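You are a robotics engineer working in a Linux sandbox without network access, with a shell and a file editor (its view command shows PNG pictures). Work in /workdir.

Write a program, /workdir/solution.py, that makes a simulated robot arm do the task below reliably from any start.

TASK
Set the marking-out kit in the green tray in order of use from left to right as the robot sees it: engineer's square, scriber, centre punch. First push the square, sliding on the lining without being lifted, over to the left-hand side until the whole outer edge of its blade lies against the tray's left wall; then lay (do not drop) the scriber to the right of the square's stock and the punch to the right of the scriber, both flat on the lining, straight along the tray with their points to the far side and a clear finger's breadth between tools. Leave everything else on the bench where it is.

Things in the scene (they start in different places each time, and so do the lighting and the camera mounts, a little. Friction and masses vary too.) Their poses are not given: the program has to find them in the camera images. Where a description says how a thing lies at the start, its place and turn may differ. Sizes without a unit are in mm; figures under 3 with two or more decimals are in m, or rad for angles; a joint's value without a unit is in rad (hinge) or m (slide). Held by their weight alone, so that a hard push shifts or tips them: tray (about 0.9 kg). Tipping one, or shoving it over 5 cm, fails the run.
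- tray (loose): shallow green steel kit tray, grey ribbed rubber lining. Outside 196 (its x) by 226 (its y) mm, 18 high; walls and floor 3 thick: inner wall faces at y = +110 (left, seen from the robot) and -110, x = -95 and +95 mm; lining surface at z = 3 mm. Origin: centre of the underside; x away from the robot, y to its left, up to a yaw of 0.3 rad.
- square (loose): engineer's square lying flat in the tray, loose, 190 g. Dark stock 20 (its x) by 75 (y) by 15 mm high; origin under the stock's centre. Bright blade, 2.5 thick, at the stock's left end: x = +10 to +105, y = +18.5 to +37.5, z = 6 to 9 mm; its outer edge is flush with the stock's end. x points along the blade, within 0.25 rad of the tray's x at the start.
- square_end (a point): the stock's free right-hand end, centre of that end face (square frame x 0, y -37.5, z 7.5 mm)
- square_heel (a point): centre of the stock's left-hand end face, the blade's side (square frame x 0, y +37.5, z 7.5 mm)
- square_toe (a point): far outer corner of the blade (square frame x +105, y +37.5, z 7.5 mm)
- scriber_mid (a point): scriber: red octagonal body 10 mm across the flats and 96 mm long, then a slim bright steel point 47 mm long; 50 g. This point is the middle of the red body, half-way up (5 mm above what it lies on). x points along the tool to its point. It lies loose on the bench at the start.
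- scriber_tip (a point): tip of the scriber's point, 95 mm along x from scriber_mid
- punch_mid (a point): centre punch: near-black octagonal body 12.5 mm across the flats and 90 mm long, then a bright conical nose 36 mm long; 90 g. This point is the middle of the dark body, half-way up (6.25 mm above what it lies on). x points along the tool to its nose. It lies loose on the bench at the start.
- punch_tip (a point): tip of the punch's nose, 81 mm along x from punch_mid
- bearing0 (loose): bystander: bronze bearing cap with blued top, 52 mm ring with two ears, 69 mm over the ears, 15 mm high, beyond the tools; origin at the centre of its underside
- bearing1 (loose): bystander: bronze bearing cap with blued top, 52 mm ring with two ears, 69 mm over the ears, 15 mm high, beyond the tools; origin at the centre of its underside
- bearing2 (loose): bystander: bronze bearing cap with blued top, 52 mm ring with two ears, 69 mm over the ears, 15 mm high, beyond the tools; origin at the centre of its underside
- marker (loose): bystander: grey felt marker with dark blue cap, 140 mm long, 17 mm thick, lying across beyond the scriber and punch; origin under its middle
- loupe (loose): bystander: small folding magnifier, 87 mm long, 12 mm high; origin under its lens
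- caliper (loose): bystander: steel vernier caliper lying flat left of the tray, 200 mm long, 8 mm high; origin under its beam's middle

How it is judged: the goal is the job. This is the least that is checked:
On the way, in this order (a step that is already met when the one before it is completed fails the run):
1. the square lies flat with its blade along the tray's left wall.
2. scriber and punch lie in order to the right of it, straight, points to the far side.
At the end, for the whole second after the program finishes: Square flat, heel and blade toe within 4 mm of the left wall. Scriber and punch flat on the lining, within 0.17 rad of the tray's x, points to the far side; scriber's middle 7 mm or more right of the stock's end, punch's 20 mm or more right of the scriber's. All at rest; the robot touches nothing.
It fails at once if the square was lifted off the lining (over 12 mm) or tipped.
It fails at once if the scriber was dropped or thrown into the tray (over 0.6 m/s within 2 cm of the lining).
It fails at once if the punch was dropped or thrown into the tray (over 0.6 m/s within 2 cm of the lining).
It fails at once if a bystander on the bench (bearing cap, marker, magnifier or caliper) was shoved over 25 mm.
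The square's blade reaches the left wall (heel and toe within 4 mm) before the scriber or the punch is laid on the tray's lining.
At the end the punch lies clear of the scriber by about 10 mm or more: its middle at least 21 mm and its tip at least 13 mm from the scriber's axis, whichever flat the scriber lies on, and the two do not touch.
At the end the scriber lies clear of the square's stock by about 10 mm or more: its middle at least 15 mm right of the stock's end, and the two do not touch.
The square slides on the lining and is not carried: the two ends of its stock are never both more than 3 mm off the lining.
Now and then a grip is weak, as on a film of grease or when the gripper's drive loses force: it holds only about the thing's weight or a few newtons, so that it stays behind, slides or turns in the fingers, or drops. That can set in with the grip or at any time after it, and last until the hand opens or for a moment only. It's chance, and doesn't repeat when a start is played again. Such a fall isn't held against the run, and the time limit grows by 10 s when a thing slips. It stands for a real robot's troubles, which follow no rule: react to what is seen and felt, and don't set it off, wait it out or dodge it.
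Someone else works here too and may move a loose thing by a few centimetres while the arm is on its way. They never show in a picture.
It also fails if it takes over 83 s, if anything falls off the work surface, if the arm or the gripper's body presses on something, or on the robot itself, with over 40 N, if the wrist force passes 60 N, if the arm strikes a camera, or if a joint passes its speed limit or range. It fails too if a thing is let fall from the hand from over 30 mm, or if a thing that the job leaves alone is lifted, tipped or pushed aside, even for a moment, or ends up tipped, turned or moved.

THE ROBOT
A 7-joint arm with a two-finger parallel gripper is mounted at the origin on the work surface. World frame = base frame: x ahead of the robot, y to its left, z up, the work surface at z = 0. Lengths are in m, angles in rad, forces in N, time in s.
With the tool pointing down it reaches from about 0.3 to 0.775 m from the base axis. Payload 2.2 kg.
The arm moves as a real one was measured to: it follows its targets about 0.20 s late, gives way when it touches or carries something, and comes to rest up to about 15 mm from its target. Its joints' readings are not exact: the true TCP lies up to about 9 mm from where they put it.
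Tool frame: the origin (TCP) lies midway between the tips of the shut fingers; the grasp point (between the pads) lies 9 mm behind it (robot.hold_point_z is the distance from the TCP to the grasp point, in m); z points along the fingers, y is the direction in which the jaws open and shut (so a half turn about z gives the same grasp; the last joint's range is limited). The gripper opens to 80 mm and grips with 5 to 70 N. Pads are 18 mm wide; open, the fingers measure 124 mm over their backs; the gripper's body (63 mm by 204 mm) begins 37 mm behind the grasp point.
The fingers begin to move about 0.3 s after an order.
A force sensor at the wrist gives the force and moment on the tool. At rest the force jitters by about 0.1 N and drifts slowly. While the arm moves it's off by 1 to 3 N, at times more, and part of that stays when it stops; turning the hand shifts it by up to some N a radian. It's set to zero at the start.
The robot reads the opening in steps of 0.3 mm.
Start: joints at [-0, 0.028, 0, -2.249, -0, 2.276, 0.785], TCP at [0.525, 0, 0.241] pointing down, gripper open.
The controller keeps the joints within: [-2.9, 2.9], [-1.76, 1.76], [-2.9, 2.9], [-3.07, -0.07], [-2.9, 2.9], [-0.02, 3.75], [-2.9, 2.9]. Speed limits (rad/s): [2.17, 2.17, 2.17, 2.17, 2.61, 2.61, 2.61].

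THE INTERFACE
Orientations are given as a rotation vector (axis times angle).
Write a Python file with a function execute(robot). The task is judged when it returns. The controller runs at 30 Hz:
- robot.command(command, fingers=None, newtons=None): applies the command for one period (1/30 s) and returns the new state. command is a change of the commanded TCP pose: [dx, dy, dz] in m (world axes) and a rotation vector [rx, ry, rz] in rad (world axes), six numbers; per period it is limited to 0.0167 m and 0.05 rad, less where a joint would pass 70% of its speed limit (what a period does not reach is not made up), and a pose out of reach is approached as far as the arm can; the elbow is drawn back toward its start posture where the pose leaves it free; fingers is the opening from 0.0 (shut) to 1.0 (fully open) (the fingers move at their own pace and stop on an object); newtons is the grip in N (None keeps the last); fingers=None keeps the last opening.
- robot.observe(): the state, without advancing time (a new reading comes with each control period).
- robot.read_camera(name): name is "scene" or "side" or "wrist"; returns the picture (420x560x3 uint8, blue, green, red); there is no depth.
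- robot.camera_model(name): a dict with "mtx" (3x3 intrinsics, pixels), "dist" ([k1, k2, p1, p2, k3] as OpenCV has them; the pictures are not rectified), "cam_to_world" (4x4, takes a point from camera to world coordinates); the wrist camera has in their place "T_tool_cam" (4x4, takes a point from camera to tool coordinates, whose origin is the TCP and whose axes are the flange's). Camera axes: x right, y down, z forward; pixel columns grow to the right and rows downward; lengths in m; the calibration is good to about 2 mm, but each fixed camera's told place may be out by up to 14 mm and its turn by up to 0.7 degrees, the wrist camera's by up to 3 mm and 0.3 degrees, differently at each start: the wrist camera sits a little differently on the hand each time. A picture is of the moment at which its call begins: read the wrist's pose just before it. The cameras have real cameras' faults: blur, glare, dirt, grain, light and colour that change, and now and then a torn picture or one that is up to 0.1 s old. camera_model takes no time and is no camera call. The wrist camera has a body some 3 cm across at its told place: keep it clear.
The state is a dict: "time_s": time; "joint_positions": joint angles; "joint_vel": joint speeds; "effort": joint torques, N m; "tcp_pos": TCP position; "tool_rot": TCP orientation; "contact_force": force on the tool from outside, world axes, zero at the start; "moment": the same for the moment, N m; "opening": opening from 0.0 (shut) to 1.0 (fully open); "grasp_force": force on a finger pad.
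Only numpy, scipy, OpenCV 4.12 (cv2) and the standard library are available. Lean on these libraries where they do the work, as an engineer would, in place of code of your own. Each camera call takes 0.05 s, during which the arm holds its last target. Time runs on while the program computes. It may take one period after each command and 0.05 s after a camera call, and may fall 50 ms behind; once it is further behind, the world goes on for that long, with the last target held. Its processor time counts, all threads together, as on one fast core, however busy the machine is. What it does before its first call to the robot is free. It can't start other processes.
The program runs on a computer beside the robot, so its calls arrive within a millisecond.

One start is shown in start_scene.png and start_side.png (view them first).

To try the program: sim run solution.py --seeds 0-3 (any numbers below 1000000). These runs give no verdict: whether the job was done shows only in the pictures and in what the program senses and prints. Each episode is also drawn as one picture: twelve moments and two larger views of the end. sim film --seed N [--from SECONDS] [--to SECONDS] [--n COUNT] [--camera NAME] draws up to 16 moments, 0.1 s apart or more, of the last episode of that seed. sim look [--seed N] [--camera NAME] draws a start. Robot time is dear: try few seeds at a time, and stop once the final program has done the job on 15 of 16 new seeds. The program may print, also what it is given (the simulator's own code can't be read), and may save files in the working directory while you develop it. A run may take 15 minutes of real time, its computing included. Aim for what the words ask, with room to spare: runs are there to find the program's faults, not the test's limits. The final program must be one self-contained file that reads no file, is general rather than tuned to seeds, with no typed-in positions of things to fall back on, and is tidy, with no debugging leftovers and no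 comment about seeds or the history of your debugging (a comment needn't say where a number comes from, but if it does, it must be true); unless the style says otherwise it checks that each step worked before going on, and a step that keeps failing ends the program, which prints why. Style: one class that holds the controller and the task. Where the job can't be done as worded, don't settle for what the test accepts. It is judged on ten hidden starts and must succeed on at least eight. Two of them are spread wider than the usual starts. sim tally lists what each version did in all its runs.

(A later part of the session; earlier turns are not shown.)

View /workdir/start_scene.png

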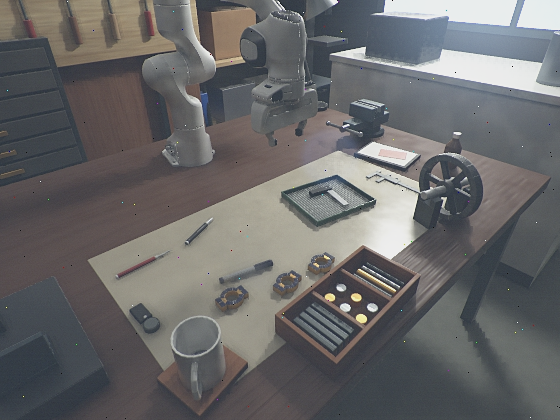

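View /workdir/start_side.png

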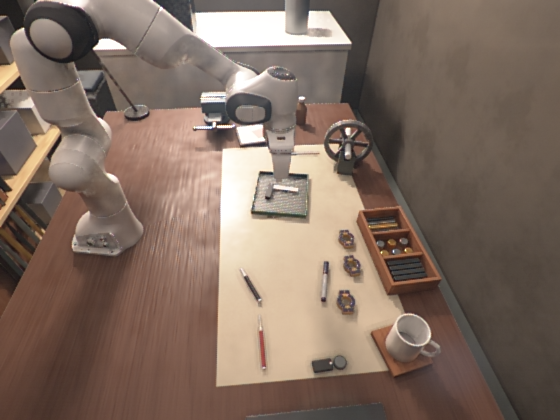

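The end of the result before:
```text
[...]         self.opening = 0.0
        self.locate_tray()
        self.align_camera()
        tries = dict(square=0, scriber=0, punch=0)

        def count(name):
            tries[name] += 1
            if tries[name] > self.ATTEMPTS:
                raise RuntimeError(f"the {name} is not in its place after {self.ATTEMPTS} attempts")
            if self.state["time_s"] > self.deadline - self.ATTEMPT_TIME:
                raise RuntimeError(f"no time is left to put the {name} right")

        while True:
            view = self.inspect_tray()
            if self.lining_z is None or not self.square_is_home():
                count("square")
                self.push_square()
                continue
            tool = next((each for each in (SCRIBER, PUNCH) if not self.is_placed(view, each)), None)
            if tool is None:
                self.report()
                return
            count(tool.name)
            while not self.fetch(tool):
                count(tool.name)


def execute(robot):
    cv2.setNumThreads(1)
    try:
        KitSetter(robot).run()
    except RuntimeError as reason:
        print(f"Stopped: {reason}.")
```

```bash
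cd /workdir && sim run solution.py --seeds 206-210 2>&1 | tail -60
```

View /workdir/pics/film_33_203.png

```text
seed 206: ran (47.19 s, 0.71 s of it while the program computed)
  peaks (forces smoothed over 0.04 s; joint_speed as a share of its limit): {'wrist_N': 8.18, 'joint_speed': 0.57}; upsets: ['scriber was moved 22 mm at 17.6 s']
  printed:
    The kit is set out. Square: heel -0.1 mm and toe -0.9 mm from the left wall.
    The scriber lies at y = -0.5 mm in the tray, turned -0.01 rad.
    The punch lies at y = -41.5 mm in the tray, turned -0.01 rad.
seed 207: ran (43.71 s, 0.47 s of it while the program computed)
  peaks (forces smoothed over 0.04 s; joint_speed as a share of its limit): {'wrist_N': 8.61, 'joint_speed': 0.46}; upsets: ['scriber was moved 16 mm at 3.8 s']
  printed:
    The kit is set out. Square: heel 0.6 mm and toe -0.2 mm from the left wall.
    The scriber lies at y = -1.7 mm in the tray, turned -0.02 rad.
    The punch lies at y = -43.5 mm in the tray, turned -0.01 rad.
seed 208: ran (49.35 s, 0.72 s of it while the program computed)
  peaks (forces smoothed over 0.04 s; joint_speed as a share of its limit): {'wrist_N': 6.75, 'joint_speed': 0.55}
  printed:
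    The kit is set out. Square: heel 0.6 mm and toe -0.2 mm from the left wall.
    The scriber lies at y = 2.1 mm in the tray, turned -0.01 rad.
    The punch lies at y = -42.5 mm in the tray, turned -0.01 rad.
seed 209: ran (41.83 s, 0.49 s of it while the program computed)
  peaks (forces smoothed over 0.04 s; joint_speed as a share of its limit): {'wrist_N': 8.69, 'joint_speed': 0.42}
  printed:
    The kit is set out. Square: heel 0.3 mm and toe -0.5 mm from the left wall.
    The scriber lies at y = -1.0 mm in the tray, turned -0.01 rad.
    The punch lies at y = -44.0 mm in the tray, turned -0.01 rad.
seed 210: ran (42.83 s, 0.69 s of it while the program computed)
  peaks (forces smoothed over 0.04 s; joint_speed as a share of its limit): {'wrist_N': 6.97, 'joint_speed': 0.44}; upsets: ['scriber was moved 23 mm at 17.2 s']
  printed:
    The kit is set out. Square: heel 0.1 mm and toe -0.7 mm from the left wall.
    The scriber lies at y = -1.4 mm in the tray, turned -0.01 rad.
    The punch lies at y = -42.6 mm in the tray, turned -0.01 rad.
seed 206 drawn, picture: /workdir/pics/film_38_206.png
seed 207 drawn, picture: /workdir/pics/film_38_207.png
seed 208 drawn, picture: /workdir/pics/film_38_208.png
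seed 209 drawn, picture: /workdir/pics/film_38_209.png
seed 210 drawn, picture: /workdir/pics/film_38_210.png
5 run
```

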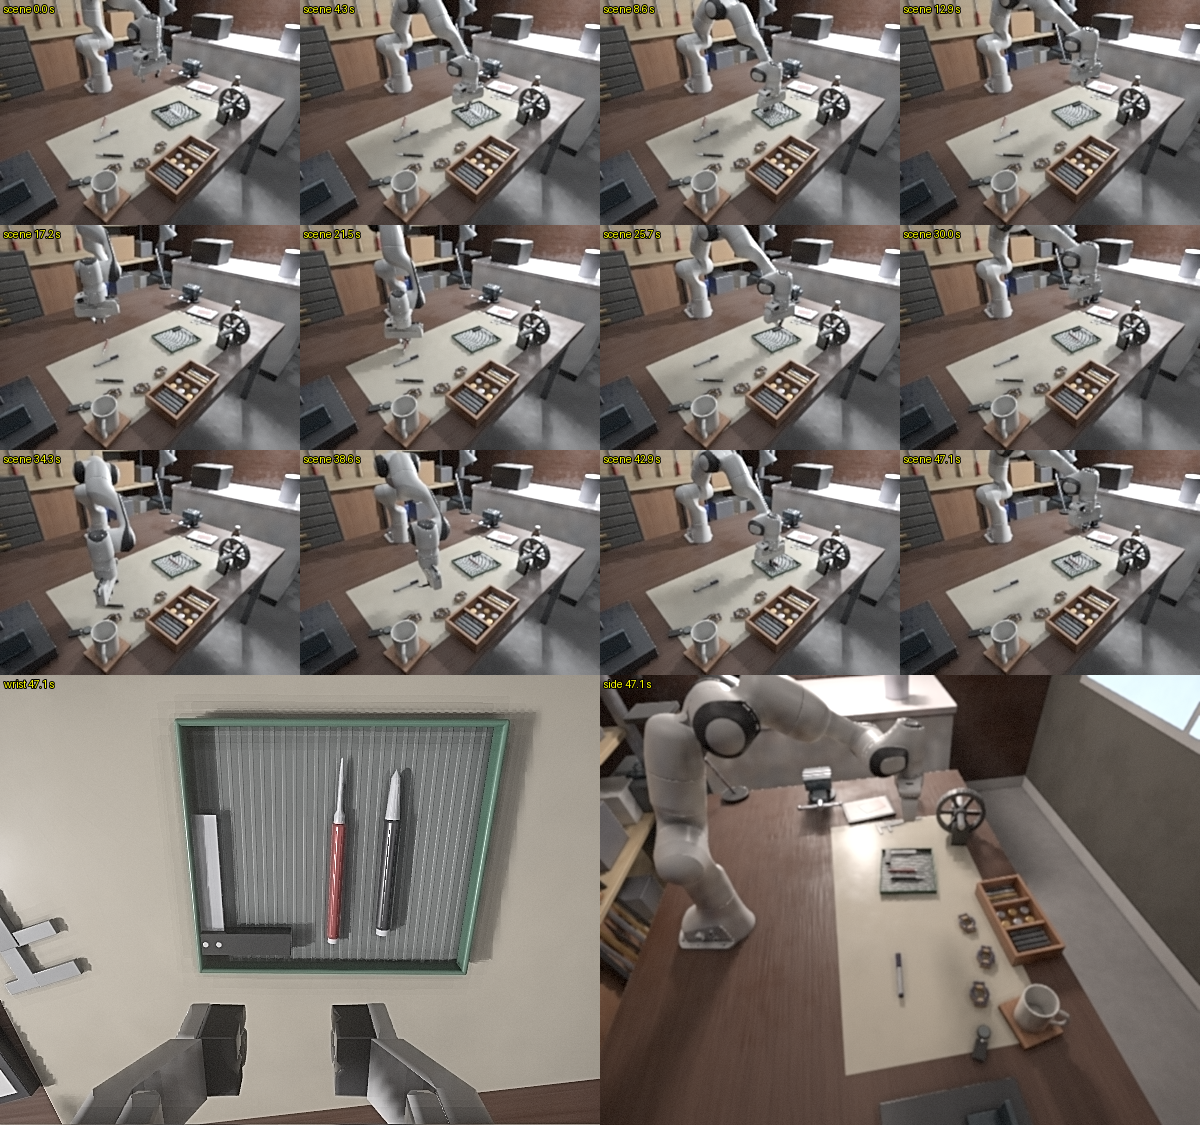

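```bash
cd /workdir && sim run solution.py --seeds 211-215 2>&1 | tail -60
python3 - <<'E'
import cv2,glob,numpy as np
t=[]
for s in range(200,216):
    f=sorted(glob.glob(f'pics/film_*_{s}.png'))[-1]
    im=cv2.imread(f)[675:1125,:600]
    im=cv2.resize(im[:360,60:560],(400,288),interpolation=cv2.INTER_AREA)
    cv2.putText(im,str(s),(5,280),0,0.7,(0,0,255),2); t.append(im)
cv2.imwrite('m.png',np.vstack([np.hstack(t[i:i+4]) for i in range(0,16,4)]))
E
```

View /workdir/m.png

```text
seed 211: ran (45.63 s, 0.74 s of it while the program computed)
  peaks (forces smoothed over 0.04 s; joint_speed as a share of its limit): {'wrist_N': 6.82, 'joint_speed': 0.56}; upsets: ['scriber was moved 22 mm at 15.8 s']
  printed:
    The kit is set out. Square: heel 0.6 mm and toe 0.1 mm from the left wall.
    The scriber lies at y = -0.5 mm in the tray, turned -0.01 rad.
    The punch lies at y = -42.0 mm in the tray, turned -0.02 rad.
seed 212: ran (46.52 s, 0.55 s of it while the program computed)
  peaks (forces smoothed over 0.04 s; joint_speed as a share of its limit): {'wrist_N': 11.35, 'joint_speed': 0.56}
  printed:
    The kit is set out. Square: heel 0.5 mm and toe -0.3 mm from the left wall.
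    The scriber lies at y = -1.0 mm in the tray, turned -0.00 rad.
    The punch lies at y = -42.5 mm in the tray, turned -0.01 rad.
seed 213: ran (52.4 s, 1.08 s of it while the program computed)
  peaks (forces smoothed over 0.04 s; joint_speed as a share of its limit): {'wrist_N': 9.25, 'joint_speed': 0.56}
  printed:
    The punch slipped from the fingers.
    The kit is set out. Square: heel 0.7 mm and toe -0.1 mm from the left wall.
    The scriber lies at y = 0.4 mm in the tray, turned -0.01 rad.
    The punch lies at y = -43.5 mm in the tray, turned -0.01 rad.
seed 214: ran (48.23 s, 0.7 s of it while the program computed)
  peaks (forces smoothed over 0.04 s; joint_speed as a share of its limit): {'wrist_N': 7.99, 'joint_speed': 0.51}; upsets: ['scriber was moved 24 mm at 3.7 s']
  printed:
    The kit is set out. Square: heel 1.1 mm and toe 1.1 mm from the left wall.
    The scriber lies at y = -2.5 mm in the tray, turned -0.02 rad.
    The punch lies at y = -39.2 mm in the tray, turned 0.01 rad.
seed 215: ran (46.43 s, 0.65 s of it while the program computed)
  peaks (forces smoothed over 0.04 s; joint_speed as a share of its limit): {'wrist_N': 9.14, 'joint_speed': 0.56}; upsets: ['scriber was moved 25 mm at 15.5 s']
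  printed:
    The kit is set out. Square: heel 0.5 mm and toe -0.2 mm from the left wall.
    The scriber lies at y = -1.1 mm in the tray, turned 0.00 rad.
    The punch lies at y = -40.6 mm in the tray, turned 0.02 rad.
seed 211 drawn, picture: /workdir/pics/film_43_211.png
seed 212 drawn, picture: /workdir/pics/film_43_212.png
seed 213 drawn, picture: /workdir/pics/film_43_213.png
seed 214 drawn, picture: /workdir/pics/film_43_214.png
seed 215 drawn, picture: /workdir/pics/film_43_215.png
5 run
```

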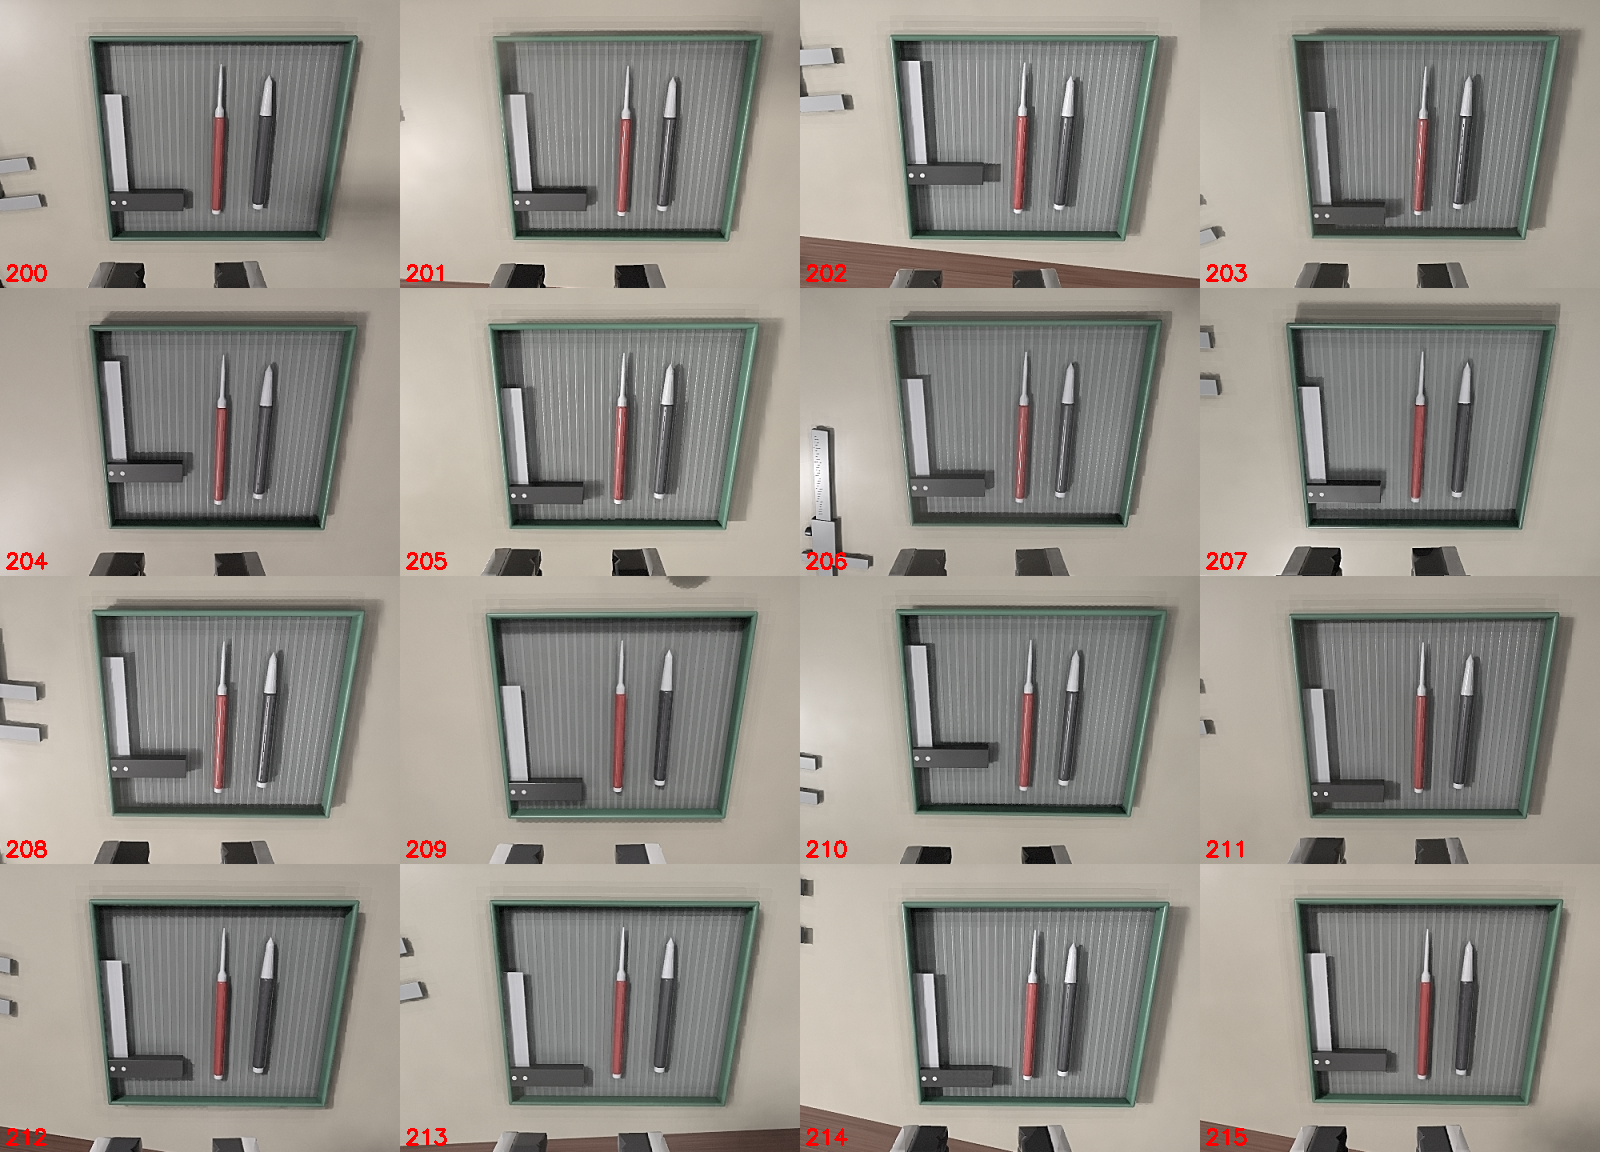

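```bash
cd /workdir && sim film --seed 213 --from 33 --to 43 --n 16 --camera wrist; sim film --seed 213 --from 33 --to 43 --n 16 --camera side; sim tally | tail -60; ls -t pics | head -3
```

View /workdir/pics/film_43_213.png

```text
picture: /workdir/pics/part_2_213.png
picture: /workdir/pics/part_3_213.png
version 1, survey.py: 1 runs, on seeds 4; peak wrist force 2 N, highest fall 0 mm, largest shift of a thing to be left alone 0 mm
version 2, trial.py: 1 runs, on seeds 13; peak wrist force 18 N, highest fall 0 mm, largest shift of a thing to be left alone 0 mm
version 3, trial.py: 1 runs, on seeds 13; peak wrist force 9 N, highest fall 0 mm, largest shift of a thing to be left alone 0 mm
version 4, trial.py: 2 runs, on seeds 15-16; peak wrist force 12 N, highest fall 0 mm, largest shift of a thing to be left alone 0 mm
version 5, trial.py: 2 runs, on seeds 28-29; peak wrist force 11 N, highest fall 0 mm, largest shift of a thing to be left alone 0 mm
version 6, trial.py: 4 runs, on seeds 32-35; peak wrist force 12 N, highest fall 0 mm, largest shift of a thing to be left alone 0 mm
version 7, inj_36.py: 1 runs, on seeds 36; peak wrist force 7 N, highest fall 58 mm, largest shift of a thing to be left alone 0 mm
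version 8, inj_37.py: 1 runs, on seeds 37; peak wrist force 11 N, highest fall 50 mm, largest shift of a thing to be left alone 0 mm
version 9, inj_38.py: 1 runs, on seeds 38; peak wrist force 7 N, highest fall 0 mm, largest shift of a thing to be left alone 0 mm
version 10, solution.py: 10 runs, on seeds 100-109; peak wrist force 11 N, highest fall 0 mm, largest shift of a thing to be left alone 0 mm
version 11, trial.py: 1 runs, on seeds 108; peak wrist force 11 N, highest fall 0 mm, largest shift of a thing to be left alone 0 mm
version 12, solution.py as it stands: 18 runs, on seeds 28-29,200-215; peak wrist force 11 N, highest fall 0 mm, largest shift of a thing to be left alone 0 mm
part_3_213.png
part_2_213.png
film_43_215.png
```

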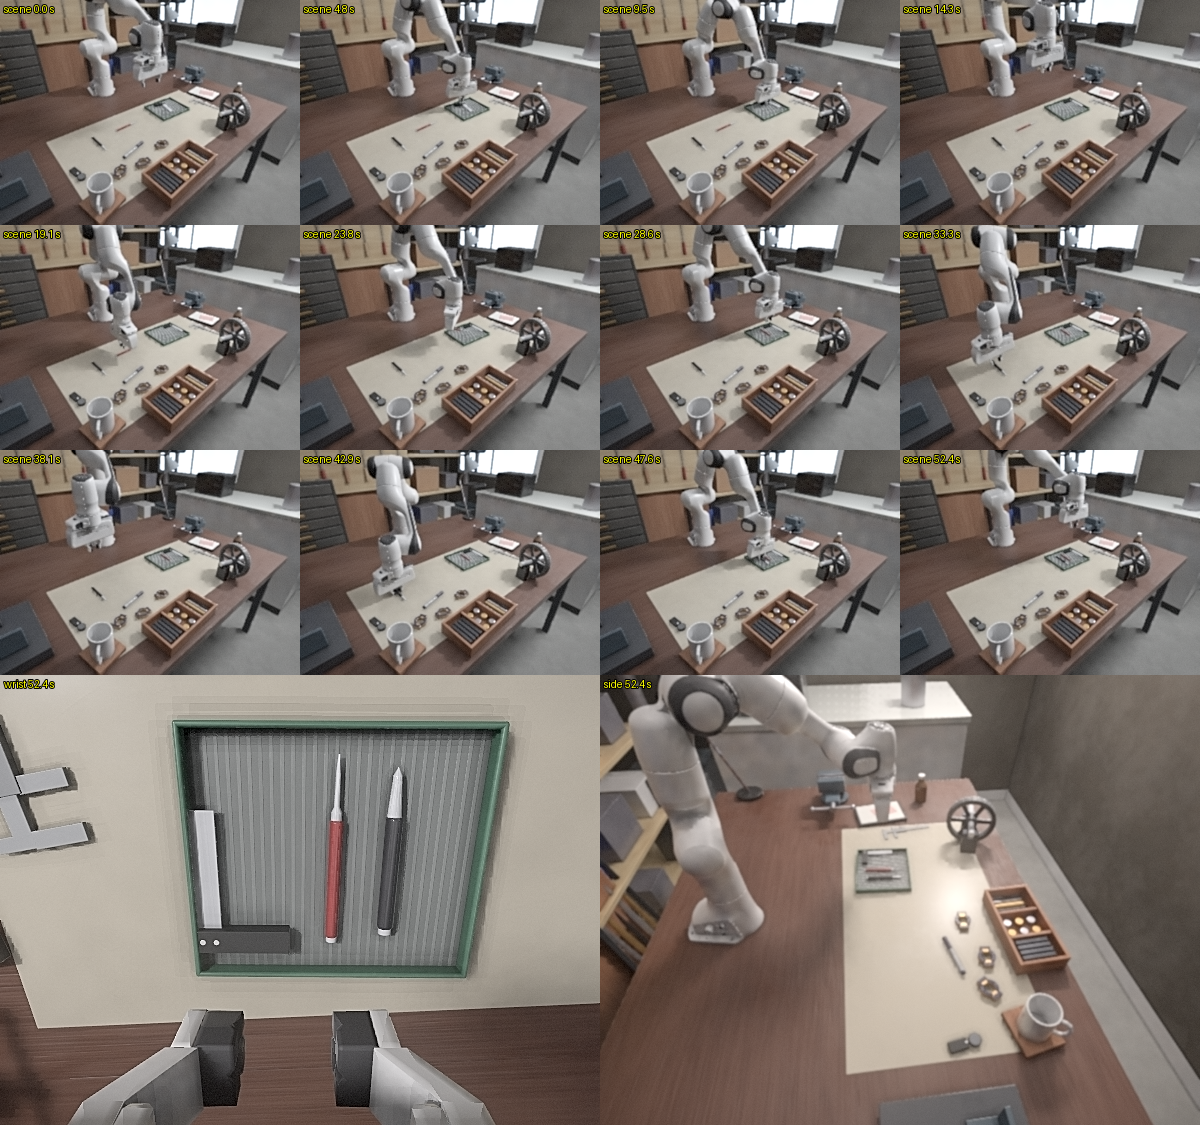

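View /workdir/pics/part_2_213.png

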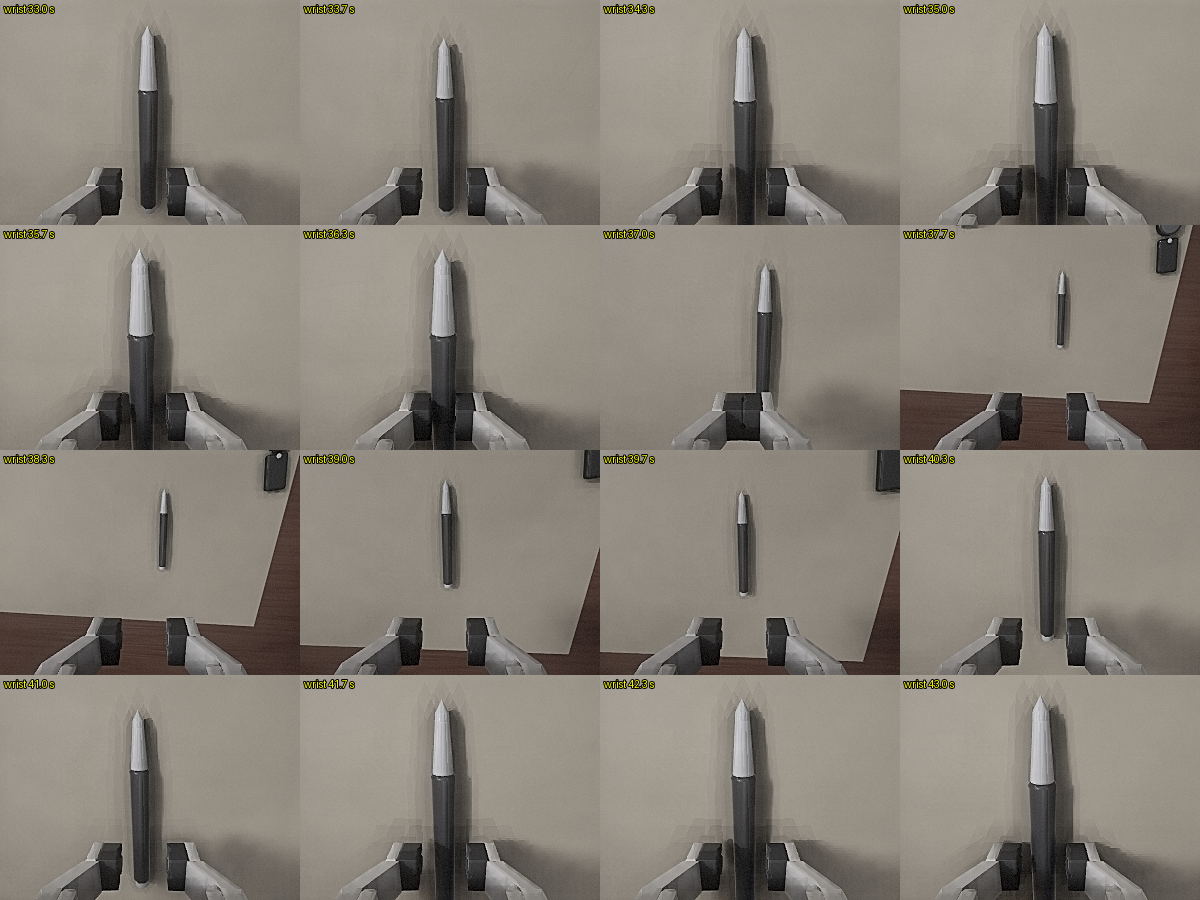

